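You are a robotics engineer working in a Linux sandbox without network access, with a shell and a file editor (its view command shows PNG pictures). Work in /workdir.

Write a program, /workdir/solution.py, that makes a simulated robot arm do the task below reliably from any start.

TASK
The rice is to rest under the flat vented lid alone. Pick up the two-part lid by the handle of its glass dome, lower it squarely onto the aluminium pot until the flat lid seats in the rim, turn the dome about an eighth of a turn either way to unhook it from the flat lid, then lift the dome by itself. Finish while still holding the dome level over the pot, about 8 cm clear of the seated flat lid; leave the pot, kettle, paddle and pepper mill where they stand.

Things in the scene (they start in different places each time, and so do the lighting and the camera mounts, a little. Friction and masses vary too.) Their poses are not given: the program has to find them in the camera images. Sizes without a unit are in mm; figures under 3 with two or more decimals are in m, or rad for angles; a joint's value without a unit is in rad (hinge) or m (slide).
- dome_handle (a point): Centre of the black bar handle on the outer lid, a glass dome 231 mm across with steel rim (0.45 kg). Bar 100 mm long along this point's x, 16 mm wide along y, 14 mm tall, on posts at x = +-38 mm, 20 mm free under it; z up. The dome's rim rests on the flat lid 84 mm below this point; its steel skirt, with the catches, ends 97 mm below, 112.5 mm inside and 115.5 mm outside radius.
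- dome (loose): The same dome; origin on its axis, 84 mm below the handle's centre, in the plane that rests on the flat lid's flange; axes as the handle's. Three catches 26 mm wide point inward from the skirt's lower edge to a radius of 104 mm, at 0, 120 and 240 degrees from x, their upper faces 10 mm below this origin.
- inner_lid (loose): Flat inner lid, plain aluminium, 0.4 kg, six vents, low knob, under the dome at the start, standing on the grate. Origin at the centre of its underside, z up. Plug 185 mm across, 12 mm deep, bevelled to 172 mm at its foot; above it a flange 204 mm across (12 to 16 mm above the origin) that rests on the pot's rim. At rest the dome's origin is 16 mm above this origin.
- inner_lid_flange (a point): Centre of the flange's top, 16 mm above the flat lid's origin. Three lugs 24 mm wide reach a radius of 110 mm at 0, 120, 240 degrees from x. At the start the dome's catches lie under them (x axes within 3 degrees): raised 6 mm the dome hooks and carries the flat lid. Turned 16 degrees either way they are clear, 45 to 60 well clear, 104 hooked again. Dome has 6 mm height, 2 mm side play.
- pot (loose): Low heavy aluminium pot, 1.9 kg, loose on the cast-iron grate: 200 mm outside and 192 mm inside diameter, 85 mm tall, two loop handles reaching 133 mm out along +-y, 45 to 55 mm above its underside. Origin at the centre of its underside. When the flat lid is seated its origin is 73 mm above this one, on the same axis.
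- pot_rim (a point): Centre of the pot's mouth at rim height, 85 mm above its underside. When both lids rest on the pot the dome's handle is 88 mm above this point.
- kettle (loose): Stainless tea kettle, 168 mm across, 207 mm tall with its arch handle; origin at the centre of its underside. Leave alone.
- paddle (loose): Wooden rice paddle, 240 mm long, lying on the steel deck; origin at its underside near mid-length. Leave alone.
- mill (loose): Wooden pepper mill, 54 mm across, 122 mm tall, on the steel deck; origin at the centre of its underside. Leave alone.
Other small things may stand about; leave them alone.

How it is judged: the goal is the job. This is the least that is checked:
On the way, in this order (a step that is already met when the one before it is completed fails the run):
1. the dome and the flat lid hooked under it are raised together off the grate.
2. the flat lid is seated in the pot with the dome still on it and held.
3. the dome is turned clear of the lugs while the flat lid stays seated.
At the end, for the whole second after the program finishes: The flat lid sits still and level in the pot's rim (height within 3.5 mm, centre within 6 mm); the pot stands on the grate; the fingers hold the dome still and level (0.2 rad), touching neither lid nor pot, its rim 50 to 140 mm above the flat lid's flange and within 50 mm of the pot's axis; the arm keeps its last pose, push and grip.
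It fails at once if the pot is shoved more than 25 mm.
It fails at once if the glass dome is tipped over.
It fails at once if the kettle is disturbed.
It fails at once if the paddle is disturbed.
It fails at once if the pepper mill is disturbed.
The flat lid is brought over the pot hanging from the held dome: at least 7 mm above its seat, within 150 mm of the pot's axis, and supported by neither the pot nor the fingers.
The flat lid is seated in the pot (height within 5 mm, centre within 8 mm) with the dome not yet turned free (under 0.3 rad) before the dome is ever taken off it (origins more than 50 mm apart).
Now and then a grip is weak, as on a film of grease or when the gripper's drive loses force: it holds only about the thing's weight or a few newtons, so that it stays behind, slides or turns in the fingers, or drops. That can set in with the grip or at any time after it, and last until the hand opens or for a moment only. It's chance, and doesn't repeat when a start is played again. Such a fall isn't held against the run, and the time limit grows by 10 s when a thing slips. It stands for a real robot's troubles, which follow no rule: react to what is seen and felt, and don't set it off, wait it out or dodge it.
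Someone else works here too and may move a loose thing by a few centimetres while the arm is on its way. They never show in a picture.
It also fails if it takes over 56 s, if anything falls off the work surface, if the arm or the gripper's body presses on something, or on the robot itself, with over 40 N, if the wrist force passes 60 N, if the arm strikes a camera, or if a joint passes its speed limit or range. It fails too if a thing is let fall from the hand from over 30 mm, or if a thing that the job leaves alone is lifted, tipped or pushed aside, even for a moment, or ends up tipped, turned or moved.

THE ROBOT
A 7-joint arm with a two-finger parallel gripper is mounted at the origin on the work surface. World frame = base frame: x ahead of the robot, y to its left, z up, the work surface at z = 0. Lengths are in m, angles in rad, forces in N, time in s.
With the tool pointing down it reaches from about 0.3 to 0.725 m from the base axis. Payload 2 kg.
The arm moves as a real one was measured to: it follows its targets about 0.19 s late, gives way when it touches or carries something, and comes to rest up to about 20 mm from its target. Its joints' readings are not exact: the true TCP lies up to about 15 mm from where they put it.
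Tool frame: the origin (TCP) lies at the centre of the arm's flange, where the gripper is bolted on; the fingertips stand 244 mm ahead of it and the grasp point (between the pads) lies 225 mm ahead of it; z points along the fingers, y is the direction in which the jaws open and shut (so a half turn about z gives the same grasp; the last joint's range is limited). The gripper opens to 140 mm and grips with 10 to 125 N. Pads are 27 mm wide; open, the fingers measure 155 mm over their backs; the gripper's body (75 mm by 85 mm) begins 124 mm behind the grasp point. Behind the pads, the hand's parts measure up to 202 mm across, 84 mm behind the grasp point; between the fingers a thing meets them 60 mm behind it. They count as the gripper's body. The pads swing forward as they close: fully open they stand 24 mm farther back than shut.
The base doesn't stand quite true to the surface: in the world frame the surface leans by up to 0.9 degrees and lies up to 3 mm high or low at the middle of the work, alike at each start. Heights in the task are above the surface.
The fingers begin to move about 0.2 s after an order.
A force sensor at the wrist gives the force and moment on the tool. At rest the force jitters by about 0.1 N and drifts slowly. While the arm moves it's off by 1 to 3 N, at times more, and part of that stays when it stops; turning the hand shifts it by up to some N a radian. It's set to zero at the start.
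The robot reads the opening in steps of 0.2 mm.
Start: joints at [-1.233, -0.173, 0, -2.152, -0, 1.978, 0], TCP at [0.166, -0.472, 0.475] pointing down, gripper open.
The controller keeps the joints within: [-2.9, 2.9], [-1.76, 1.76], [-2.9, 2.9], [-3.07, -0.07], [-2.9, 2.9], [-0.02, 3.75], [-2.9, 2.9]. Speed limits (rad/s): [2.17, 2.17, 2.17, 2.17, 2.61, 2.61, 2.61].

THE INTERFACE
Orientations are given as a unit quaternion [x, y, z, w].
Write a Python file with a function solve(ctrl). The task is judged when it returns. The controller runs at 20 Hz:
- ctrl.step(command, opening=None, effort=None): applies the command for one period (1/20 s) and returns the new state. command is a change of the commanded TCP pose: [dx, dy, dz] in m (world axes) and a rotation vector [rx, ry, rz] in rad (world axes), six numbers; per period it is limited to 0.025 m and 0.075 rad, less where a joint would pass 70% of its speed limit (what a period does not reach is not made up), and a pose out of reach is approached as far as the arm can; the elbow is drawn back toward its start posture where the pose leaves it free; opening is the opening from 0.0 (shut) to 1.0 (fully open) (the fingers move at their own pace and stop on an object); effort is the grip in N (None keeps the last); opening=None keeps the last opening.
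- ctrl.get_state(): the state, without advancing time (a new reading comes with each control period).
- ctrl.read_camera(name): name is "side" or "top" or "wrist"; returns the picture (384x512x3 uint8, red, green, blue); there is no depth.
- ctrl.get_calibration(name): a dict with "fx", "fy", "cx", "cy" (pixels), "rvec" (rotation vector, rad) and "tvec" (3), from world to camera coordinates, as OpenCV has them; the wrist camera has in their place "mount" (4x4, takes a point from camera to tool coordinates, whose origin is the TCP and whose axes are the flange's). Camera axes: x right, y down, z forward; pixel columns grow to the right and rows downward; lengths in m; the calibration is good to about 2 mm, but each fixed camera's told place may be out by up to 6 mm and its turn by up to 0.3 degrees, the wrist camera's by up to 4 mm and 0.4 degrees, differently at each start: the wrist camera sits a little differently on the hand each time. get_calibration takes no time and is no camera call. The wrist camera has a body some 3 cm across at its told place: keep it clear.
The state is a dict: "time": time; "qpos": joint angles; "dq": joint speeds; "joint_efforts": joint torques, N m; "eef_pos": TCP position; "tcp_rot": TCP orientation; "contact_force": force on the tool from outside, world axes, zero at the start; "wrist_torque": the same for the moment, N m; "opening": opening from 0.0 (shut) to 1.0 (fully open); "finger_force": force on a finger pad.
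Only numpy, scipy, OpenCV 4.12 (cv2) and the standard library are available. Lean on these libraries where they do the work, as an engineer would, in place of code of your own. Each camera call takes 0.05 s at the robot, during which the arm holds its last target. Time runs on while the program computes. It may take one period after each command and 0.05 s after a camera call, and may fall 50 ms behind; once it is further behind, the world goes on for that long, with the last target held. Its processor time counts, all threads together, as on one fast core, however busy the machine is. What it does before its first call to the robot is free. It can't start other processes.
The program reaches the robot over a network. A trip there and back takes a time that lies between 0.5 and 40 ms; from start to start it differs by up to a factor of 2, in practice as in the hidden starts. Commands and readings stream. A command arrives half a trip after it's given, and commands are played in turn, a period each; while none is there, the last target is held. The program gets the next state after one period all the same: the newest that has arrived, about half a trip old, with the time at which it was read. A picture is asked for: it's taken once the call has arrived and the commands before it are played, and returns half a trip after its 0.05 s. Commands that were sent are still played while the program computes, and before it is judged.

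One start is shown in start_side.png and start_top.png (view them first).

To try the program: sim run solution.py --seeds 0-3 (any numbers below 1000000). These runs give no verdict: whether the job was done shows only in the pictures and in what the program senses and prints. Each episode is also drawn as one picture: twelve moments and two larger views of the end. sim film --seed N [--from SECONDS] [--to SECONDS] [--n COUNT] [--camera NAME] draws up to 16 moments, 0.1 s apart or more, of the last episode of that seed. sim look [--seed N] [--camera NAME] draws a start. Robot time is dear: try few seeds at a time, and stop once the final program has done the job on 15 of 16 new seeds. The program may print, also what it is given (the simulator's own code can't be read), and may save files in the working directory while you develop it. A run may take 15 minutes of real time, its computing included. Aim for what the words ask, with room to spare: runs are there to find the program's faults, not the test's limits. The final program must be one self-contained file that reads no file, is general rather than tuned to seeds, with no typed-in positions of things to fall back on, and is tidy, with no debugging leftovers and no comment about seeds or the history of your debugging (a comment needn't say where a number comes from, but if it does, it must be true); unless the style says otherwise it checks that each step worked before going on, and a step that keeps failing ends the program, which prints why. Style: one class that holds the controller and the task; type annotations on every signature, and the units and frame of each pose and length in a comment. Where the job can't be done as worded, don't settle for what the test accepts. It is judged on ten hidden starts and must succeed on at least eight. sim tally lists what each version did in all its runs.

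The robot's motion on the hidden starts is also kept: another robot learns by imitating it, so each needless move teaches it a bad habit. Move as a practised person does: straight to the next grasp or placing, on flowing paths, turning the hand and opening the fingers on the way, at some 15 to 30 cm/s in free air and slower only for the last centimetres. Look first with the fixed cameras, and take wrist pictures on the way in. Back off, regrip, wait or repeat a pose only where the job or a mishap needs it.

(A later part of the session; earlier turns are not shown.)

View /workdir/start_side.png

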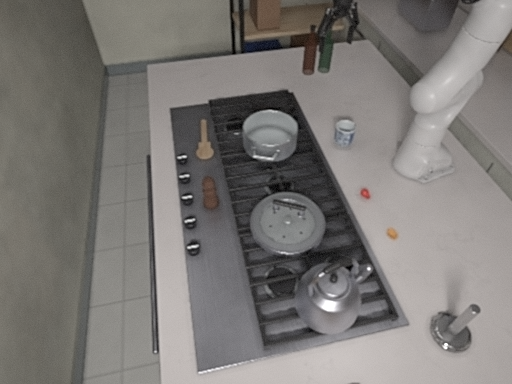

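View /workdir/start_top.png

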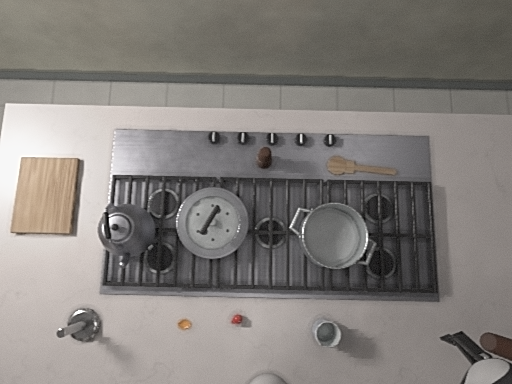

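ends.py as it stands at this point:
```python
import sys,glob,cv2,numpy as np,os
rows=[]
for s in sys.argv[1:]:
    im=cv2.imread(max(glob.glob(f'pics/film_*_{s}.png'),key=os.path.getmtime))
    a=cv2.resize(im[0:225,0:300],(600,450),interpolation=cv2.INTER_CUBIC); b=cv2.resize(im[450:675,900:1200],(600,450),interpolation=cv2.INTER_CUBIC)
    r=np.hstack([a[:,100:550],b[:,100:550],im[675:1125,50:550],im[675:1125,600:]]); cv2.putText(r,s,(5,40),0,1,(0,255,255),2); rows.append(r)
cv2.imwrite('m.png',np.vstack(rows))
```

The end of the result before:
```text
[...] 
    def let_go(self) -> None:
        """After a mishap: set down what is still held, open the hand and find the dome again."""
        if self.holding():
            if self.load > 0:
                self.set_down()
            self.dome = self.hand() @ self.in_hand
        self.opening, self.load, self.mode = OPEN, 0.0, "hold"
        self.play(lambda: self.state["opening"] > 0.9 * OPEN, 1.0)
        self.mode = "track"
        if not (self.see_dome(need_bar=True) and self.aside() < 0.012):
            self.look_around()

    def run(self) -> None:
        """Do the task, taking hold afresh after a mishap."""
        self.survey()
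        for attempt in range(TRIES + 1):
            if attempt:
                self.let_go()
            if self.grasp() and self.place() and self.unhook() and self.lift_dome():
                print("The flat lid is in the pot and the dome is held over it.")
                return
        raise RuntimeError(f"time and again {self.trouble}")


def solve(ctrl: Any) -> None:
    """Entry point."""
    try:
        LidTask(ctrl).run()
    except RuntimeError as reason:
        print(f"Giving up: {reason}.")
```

```bash
cd /workdir && md5sum solution.py; sim run solution.py --seeds 200-203 | grep -v drawn; python3 ends.py 200 201 202 203
```

View /workdir/m.png

```text
5125f9012dfa8600a7a4c8f64d333f99  solution.py
seed 200: ran (12.38 s, 0.08 s of it while the program computed)
  peaks (forces smoothed over 0.04 s; joint_speed as a share of its limit): {'wrist_N': 9.32, 'joint_speed': 0.29}
  printed:
    The flat lid is in the pot and the dome is held over it.
seed 201: ran (12.32 s, 0.07 s of it while the program computed)
  peaks (forces smoothed over 0.04 s; joint_speed as a share of its limit): {'wrist_N': 9.39, 'joint_speed': 0.29}
  printed:
    The flat lid is in the pot and the dome is held over it.
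seed 202: ran (12.7 s, 0.07 s of it while the program computed)
  peaks (forces smoothed over 0.04 s; joint_speed as a share of its limit): {'wrist_N': 8.94, 'joint_speed': 0.36}
  printed:
    The flat lid is in the pot and the dome is held over it.
seed 203: ran (12.22 s, 0.08 s of it while the program computed)
  peaks (forces smoothed over 0.04 s; joint_speed as a share of its limit): {'wrist_N': 9.08, 'joint_speed': 0.3}
  printed:
    The flat lid is in the pot and the dome is held over it.
4 run
```

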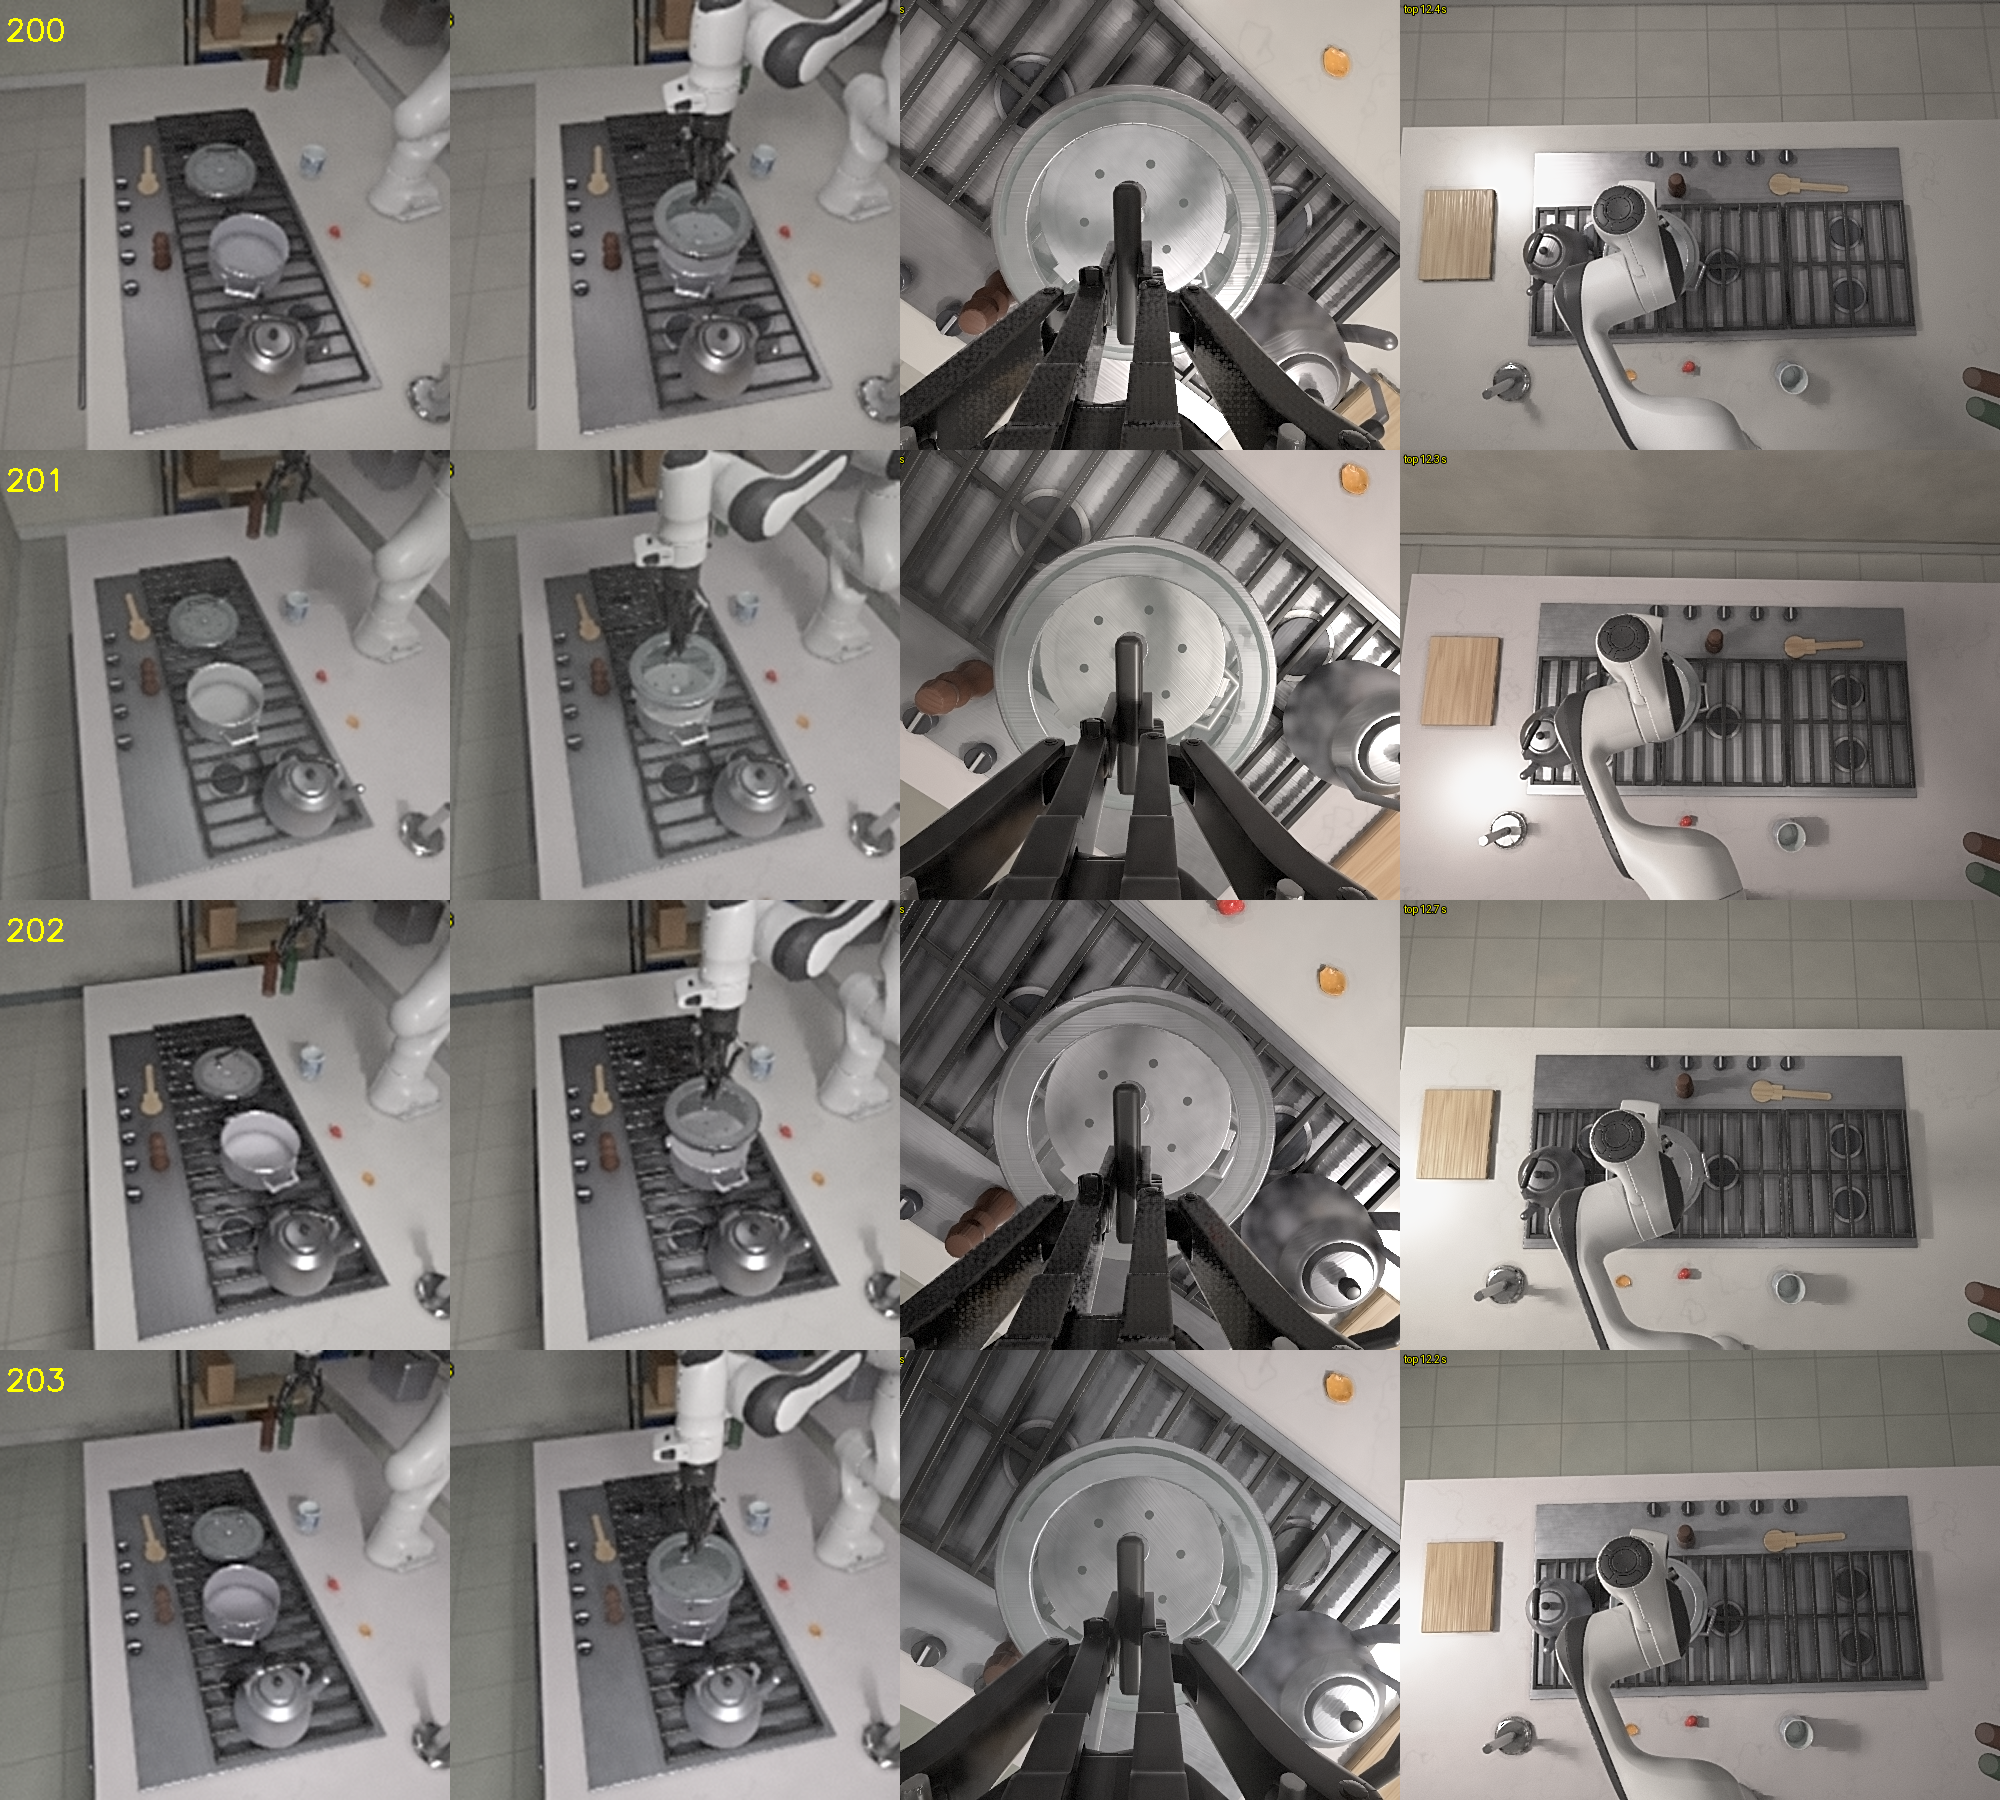

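```bash
cd /workdir && sim run solution.py --seeds 204-207 | grep -v drawn; python3 ends.py 204 205 206 207
```

View /workdir/m.png

```text
seed 204: ran (12.47 s, 0.08 s of it while the program computed)
  peaks (forces smoothed over 0.04 s; joint_speed as a share of its limit): {'wrist_N': 9.73, 'joint_speed': 0.29}
  printed:
    The flat lid is in the pot and the dome is held over it.
seed 205: ran (12.18 s, 0.08 s of it while the program computed)
  peaks (forces smoothed over 0.04 s; joint_speed as a share of its limit): {'wrist_N': 10.3, 'joint_speed': 0.29}
  printed:
    The flat lid is in the pot and the dome is held over it.
seed 206: ran (13.05 s, 0.09 s of it while the program computed)
  peaks (forces smoothed over 0.04 s; joint_speed as a share of its limit): {'wrist_N': 9.68, 'joint_speed': 0.36}
  printed:
    The flat lid is in the pot and the dome is held over it.
seed 207: ran (12.57 s, 0.07 s of it while the program computed)
  peaks (forces smoothed over 0.04 s; joint_speed as a share of its limit): {'wrist_N': 9.51, 'joint_speed': 0.29}
  printed:
    The flat lid is in the pot and the dome is held over it.
4 run
```

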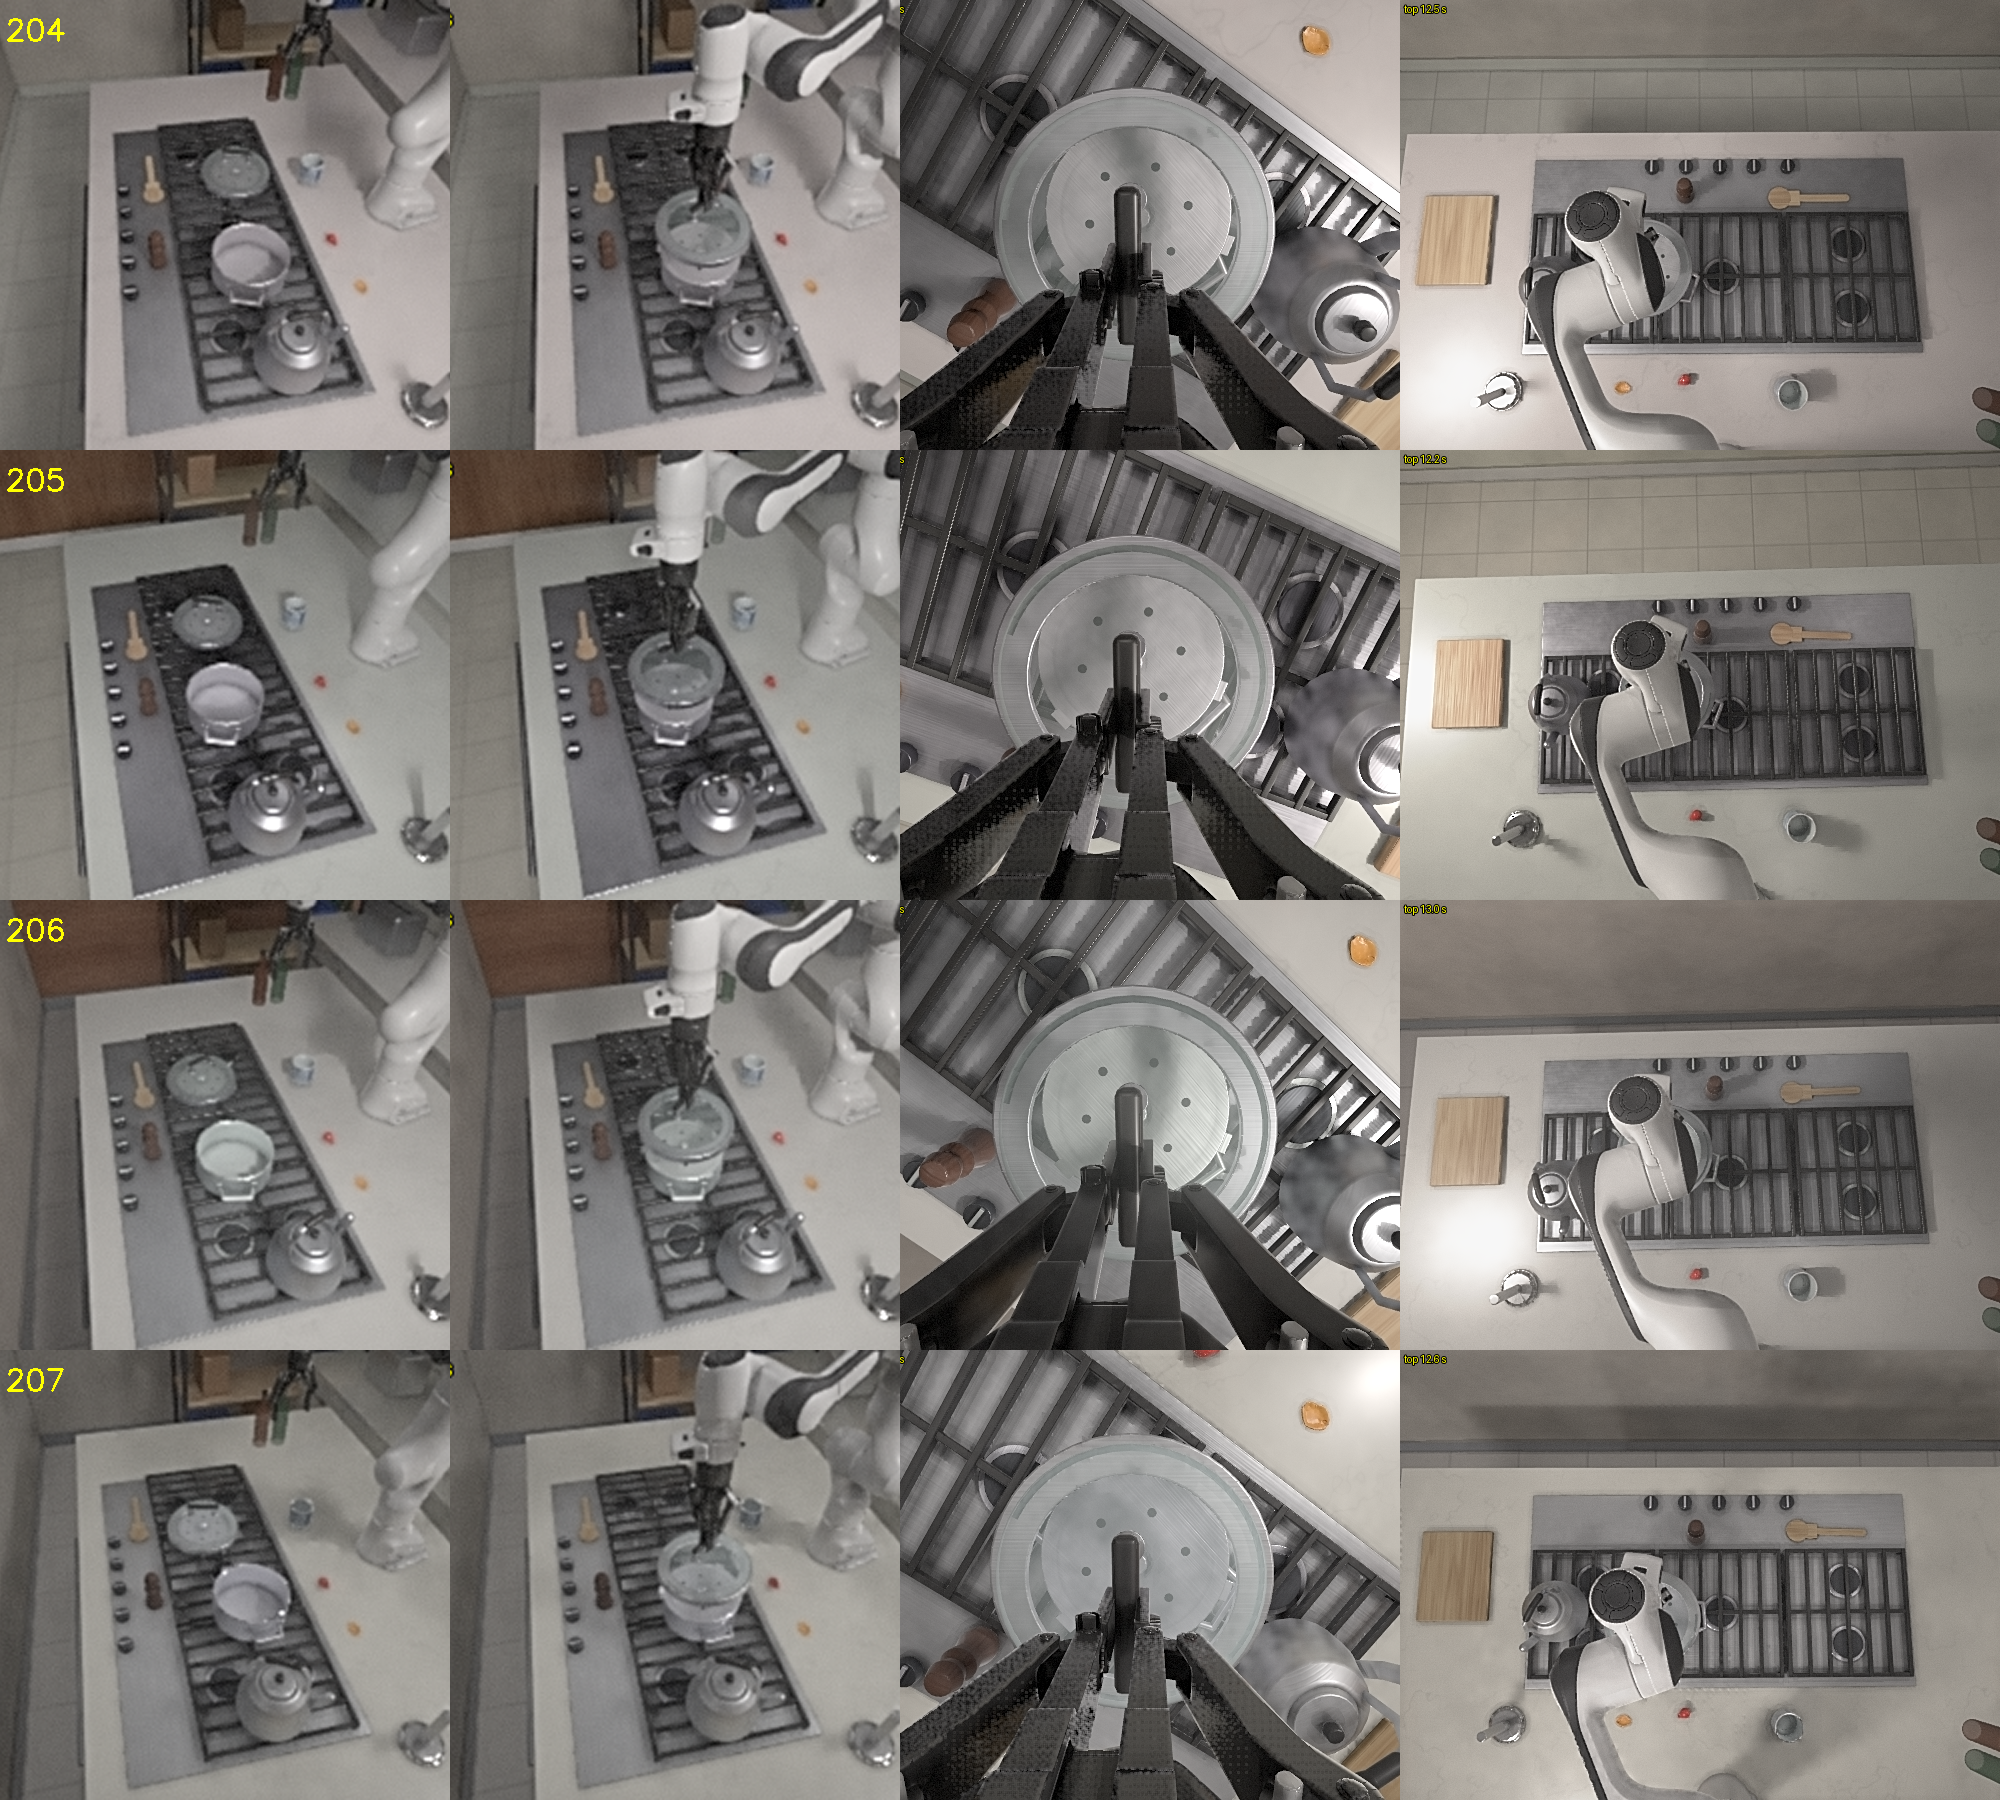

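```bash
cd /workdir && sim run solution.py --seeds 208-211 | grep -v drawn; python3 ends.py 208 209 210 211
```

View /workdir/m.png

```text
seed 208: ran (12.87 s, 0.08 s of it while the program computed)
  peaks (forces smoothed over 0.04 s; joint_speed as a share of its limit): {'wrist_N': 10.3, 'joint_speed': 0.38}
  printed:
    The flat lid is in the pot and the dome is held over it.
seed 209: ran (13.37 s, 0.07 s of it while the program computed)
  peaks (forces smoothed over 0.04 s; joint_speed as a share of its limit): {'wrist_N': 10.0, 'joint_speed': 0.3}
  printed:
    The flat lid is in the pot and the dome is held over it.
seed 210: ran (13.59 s, 0.09 s of it while the program computed)
  peaks (forces smoothed over 0.04 s; joint_speed as a share of its limit): {'wrist_N': 9.59, 'joint_speed': 0.31}
  printed:
    The flat lid is in the pot and the dome is held over it.
seed 211: ran (12.23 s, 0.08 s of it while the program computed)
  peaks (forces smoothed over 0.04 s; joint_speed as a share of its limit): {'wrist_N': 9.18, 'joint_speed': 0.29}
  printed:
    The flat lid is in the pot and the dome is held over it.
4 run
```

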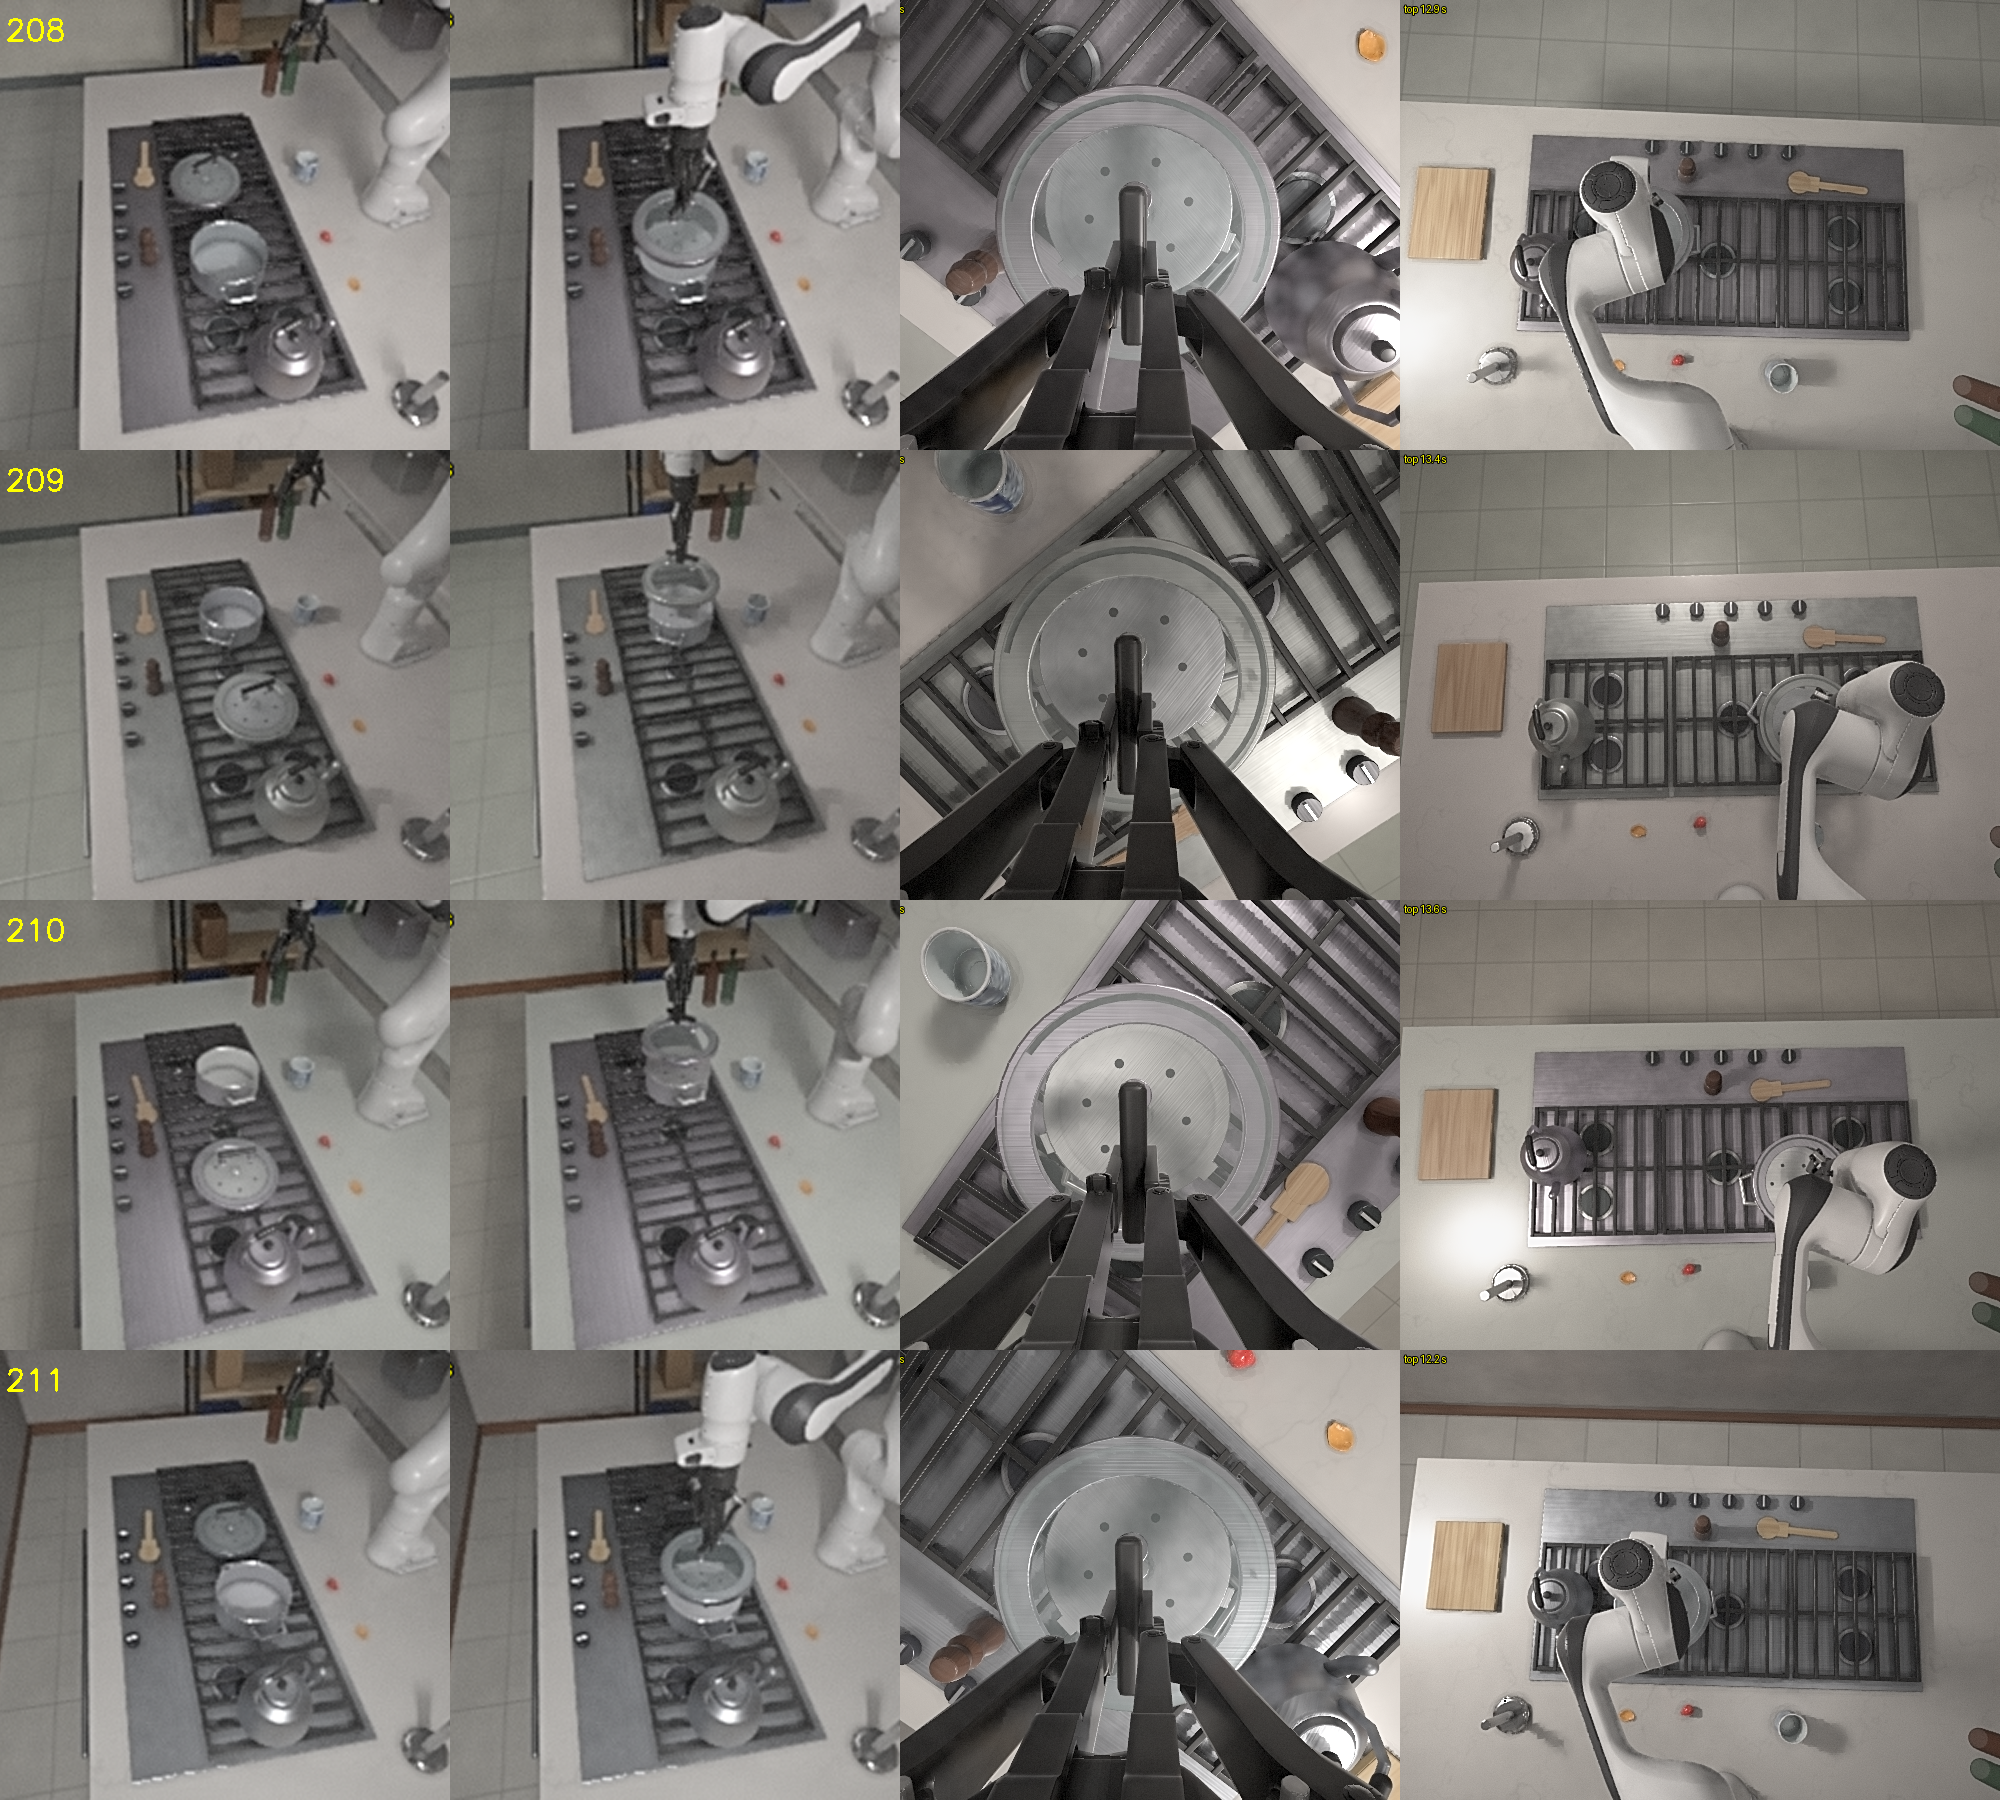

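```bash
cd /workdir && sim run solution.py --seeds 212-215 | grep -v drawn; python3 ends.py 212 213 214 215; md5sum solution.py; sim tally | tail -12
```

View /workdir/m.png

```text
seed 212: ran (15.59 s, 0.08 s of it while the program computed)
  peaks (forces smoothed over 0.04 s; joint_speed as a share of its limit): {'wrist_N': 8.85, 'joint_speed': 0.29}
  printed:
    9.0 s: the lid stands on the pot's rim.
    The flat lid is in the pot and the dome is held over it.
seed 213: ran (13.43 s, 0.08 s of it while the program computed)
  peaks (forces smoothed over 0.04 s; joint_speed as a share of its limit): {'wrist_N': 9.71, 'joint_speed': 0.39}
  printed:
    The flat lid is in the pot and the dome is held over it.
seed 214: ran (12.11 s, 0.08 s of it while the program computed)
  peaks (forces smoothed over 0.04 s; joint_speed as a share of its limit): {'wrist_N': 9.44, 'joint_speed': 0.28}
  printed:
    The flat lid is in the pot and the dome is held over it.
seed 215: ran (15.27 s, 0.08 s of it while the program computed)
  peaks (forces smoothed over 0.04 s; joint_speed as a share of its limit): {'wrist_N': 10.87, 'joint_speed': 0.29}
  printed:
    4.5 s: the dome slips in the fingers.
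    The flat lid is in the pot and the dome is held over it.
4 run
5125f9012dfa8600a7a4c8f64d333f99  solution.py
version 8, dev.py: 4 runs, on seeds 7,10-12; peak wrist force 10 N, highest fall 8 mm, largest shift of a thing to be left alone 0 mm
version 9, dev.py: 4 runs, on seeds 10-13; peak wrist force 10 N, highest fall 11 mm, largest shift of a thing to be left alone 0 mm
version 10, dev.py: 1 runs, on seeds 14; peak wrist force 9 N, highest fall 13 mm, largest shift of a thing to be left alone 1 mm
version 11, dev.py: 1 runs, on seeds 15; peak wrist force 10 N, highest fall 16 mm, largest shift of a thing to be left alone 0 mm
version 12, dev.py: 1 runs, on seeds 14; peak wrist force 11 N, highest fall 13 mm, largest shift of a thing to be left alone 1 mm
version 13, dev.py: 1 runs, on seeds 16; peak wrist force 9 N, highest fall 30 mm, largest shift of a thing to be left alone 2 mm
version 14, dev.py: 1 runs, on seeds 17; peak wrist force 10 N, highest fall 47 mm, largest shift of a thing to be left alone 0 mm
version 15, dev.py: 1 runs, on seeds 18; peak wrist force 10 N, highest fall 2 mm, largest shift of a thing to be left alone 0 mm
version 16, solution.py: 12 runs, on seeds 100-111; peak wrist force 10 N, highest fall 7 mm, largest shift of a thing to be left alone 0 mm
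version 17, dev.py: 1 runs, on seeds 109; peak wrist force 10 N, highest fall 3 mm, largest shift of a thing to be left alone 0 mm
version 18, dev.py: 1 runs, on seeds 109; peak wrist force 10 N, highest fall 0 mm, largest shift of a thing to be left alone 0 mm
version 19, solution.py as it stands: 16 runs, on seeds 200-215; peak wrist force 11 N, highest fall 6 mm, largest shift of a thing to be left alone 0 mm
```

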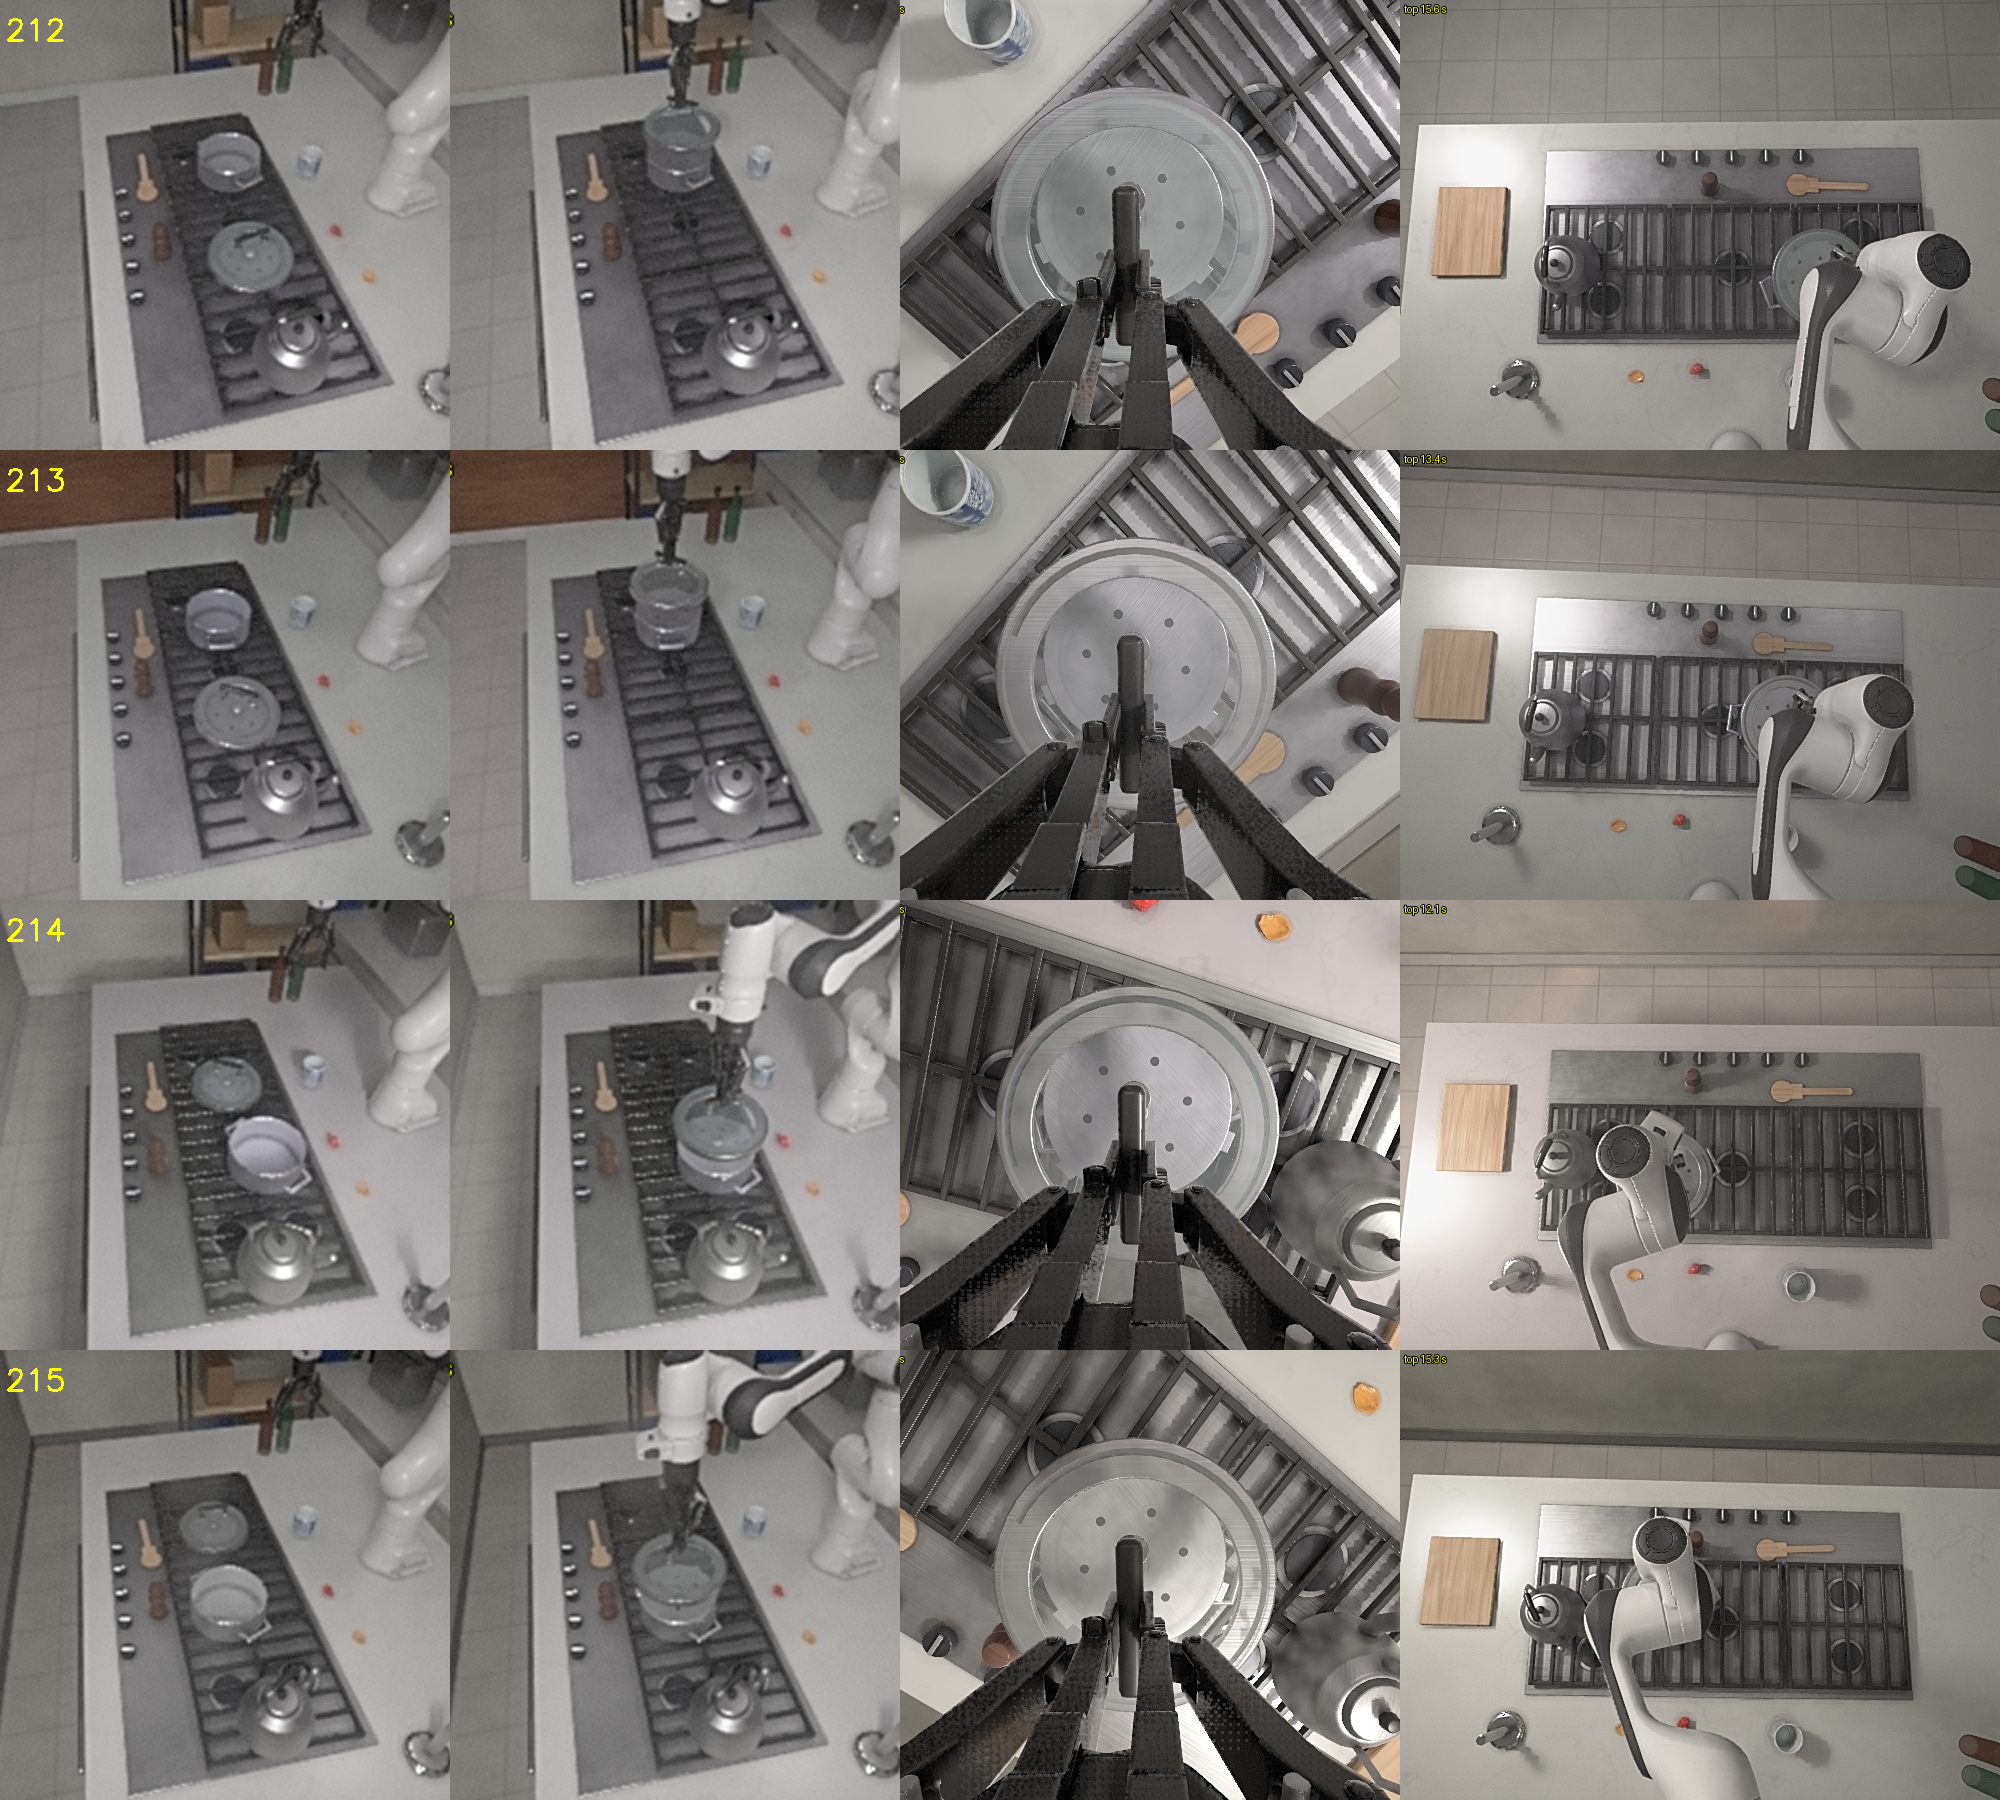

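```bash
cd /workdir && sim film --seed 215 --from 3.6 --to 8.1 --n 16 --camera wrist | sed 's/.*: //' | xargs -I{} cp {} m.png; sed -n 1,90p solution.py
```

View /workdir/m.png

```text
"""Seat the two-part lid on the pot, unhook the glass dome and lift it off alone.

Lengths are in m, angles in rad, forces in N, times in s. A pose is a 4x4 matrix that takes
points from the named frame to the world (robot base) frame, unless its comment says otherwise.
  hand: origin at the grasp point, x along the tool's x, z from the fingertips to the flange
  dome: origin at the centre of the bar handle, x along the bar, z up (the hand's, in a true grip)
  pot:  origin at the centre of the rim, z up
"""
from __future__ import annotations

from collections import deque, namedtuple
from typing import Any, Callable, Sequence

import cv2
import numpy as np
from numpy.linalg import inv, norm, pinv
from scipy.ndimage import gaussian_filter1d, grey_opening, maximum_filter, uniform_filter1d
from scipy.optimize import least_squares
from scipy.signal.windows import tukey
from scipy.spatial.transform import Rotation

Array = np.ndarray

# A grey picture; focal and centre in pixels; eye (m, world); to_camera: world -> camera pose.
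View = namedtuple("View", "grey focal centre eye to_camera")
# The outline of an upright prism in its thing's frame (m): points xy with outward normals, the
# heights of its top and bottom edges, and how it shows: the order and sign of the outward
# derivative of brightness that peaks on it.
Outline = namedtuple("Outline", "xy normal top bottom order sign")

# The robot.
PERIOD = 0.05                 # s
EXPOSURE = 0.05               # s from the taking of a picture to the state read after it
LAG_TICKS = 5                 # periods by which the arm trails its target
HAND_IN_TOOL = np.array([[1.0, 0, 0, 0], [0, -1, 0, 0], [0, 0, -1, 0.225], [0, 0, 0, 1]])  # m
STROKE = 0.140                # m between the pads, fully open
OPEN = 0.42                   # share of the stroke with which the bar is approached
GRIP = 80.0                   # N
FAST, SLOW, CREEP = 0.28, 0.10, 0.03  # m/s: in free air, near things, into contact
TURN_RATE = 0.8               # rad/s
BUMP = 13.0                   # N of force, beyond the load, that stops a move
LEVER = 0.31                  # m from the wrist's force sensor to the held dome's rim
GIVE = np.array([0.003, 0.003, 0.002])   # m per N that the hand yields along x, y and z
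# Each link's offset (m), length (m) and twist (quarter turns), as modified Denavit-Hartenberg rows.
LINKS = ((0, 0.333, 0), (0, 0, -1), (0, 0.316, 1), (0.0825, 0, 1), (-0.0825, 0.384, -1),
         (0, 0, 1), (0.088, 0, 1))
# A model of how the arm gives way.
JOINT_SPRINGS = np.diag([40.0, 30, 50, 25, 35, 25, 10])      # N m/rad
FLANGE_SPRINGS = np.diag([400.0, 400, 400, 15, 15, 15])      # N/m and N m/rad
FRICTION = np.array([0, 0.85, 0, 0.85, 0.85, 0.7, 0.45])     # N m made up for, by joint
REVERSAL = 0.007              # rad of a joint's travel over which its friction builds up

# The things, in m.
BAR_WIDTH = 0.016
RIM_RADIUS = 0.1155           # of the dome
RIM_Z = -0.078                # of the dome's widest edge, dome frame
VENT_RADIUS = 0.0557          # of the circle of six vents, which lie 30 degrees off the lugs
VENT_Z = -0.0875              # dome frame, with the dome resting on the flat lid
PLAY = 0.006                  # the dome rises this far before it hooks the flat lid
BAR_OVER_FOOT = 0.100         # handle above the flat lid's underside, at rest
BAR_OVER_POT = 0.088          # handle above the pot's rim, both lids seated
POT_RADIUS = 0.098            # to the middle of the rim
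POT_HEIGHT = 0.085
DOME_WEIGHT, LIDS_WEIGHT = 4.4, 8.3   # N

# The task.
HOVER = 0.055                 # m of the hand above the bar, at which the fingertips clear it
LOOKOUT = 0.13                # m of the hand above the bar, from which a fallen dome is sought
GRIP_HEIGHT = 0.003           # m of the hand above the bar's centre, to keep off the glass
CLEARANCE = 0.025             # m under the carried lid, above the pot's rim
RISE = 0.088                  # m of the dome's rim above the flange at the end
UNHOOK = np.radians(50)       # turn of the dome on the flat lid
UNHOOKED = np.radians(35)     # least turn at which the dome is lifted
# The dome stands 9 mm too high with a catch on the pot's rim, 12 mm with the flat lid's plug on it.
TRUE_SEAT, LOOSE_SEAT = 0.0048, 0.0075   # m too high that pass, at first and after a second try
SEAT_SHARE = 0.85             # of its weight taken off the hand when a load is down
CLOSE = 0.26                  # m between axes within which the lid may touch the pot's handles
SIGHT = 0.14                  # m beside the pot from which the wrist camera sees it past the lids
SEEN = 0.42                   # share of an outline that must show for its thing to count as seen
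SEEN_HELD = 0.33              # the same for the held dome, which the fingers partly hide
SEEN_PAST = 0.22              # the same for the pot, seen past the held dome
VENT_CONTRAST = 0.15          # share by which vents are at least darker than the lid around them
TRIES = 4                     # at any one step
SLIP = "the dome slips in the fingers"


def pose(position: Sequence[float] = (0, 0, 0), rotvec: Sequence[float] = (0, 0, 0)) -> Array:
    """The pose with a position (m) and a rotation vector (rad) in its parent frame."""
    matrix = np.eye(4)
    matrix[:3, :3] = cv2.Rodrigues(np.asarray(rotvec, float))[0]
```

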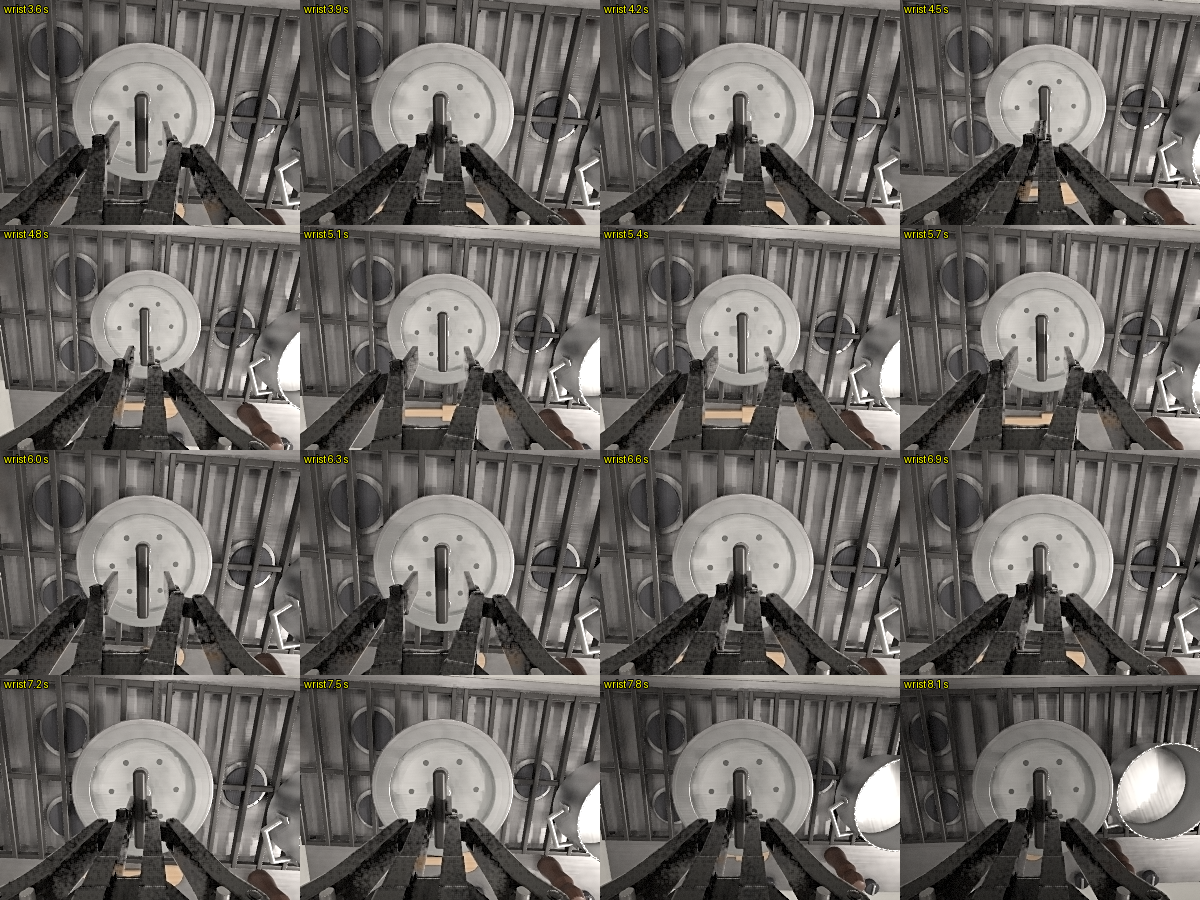

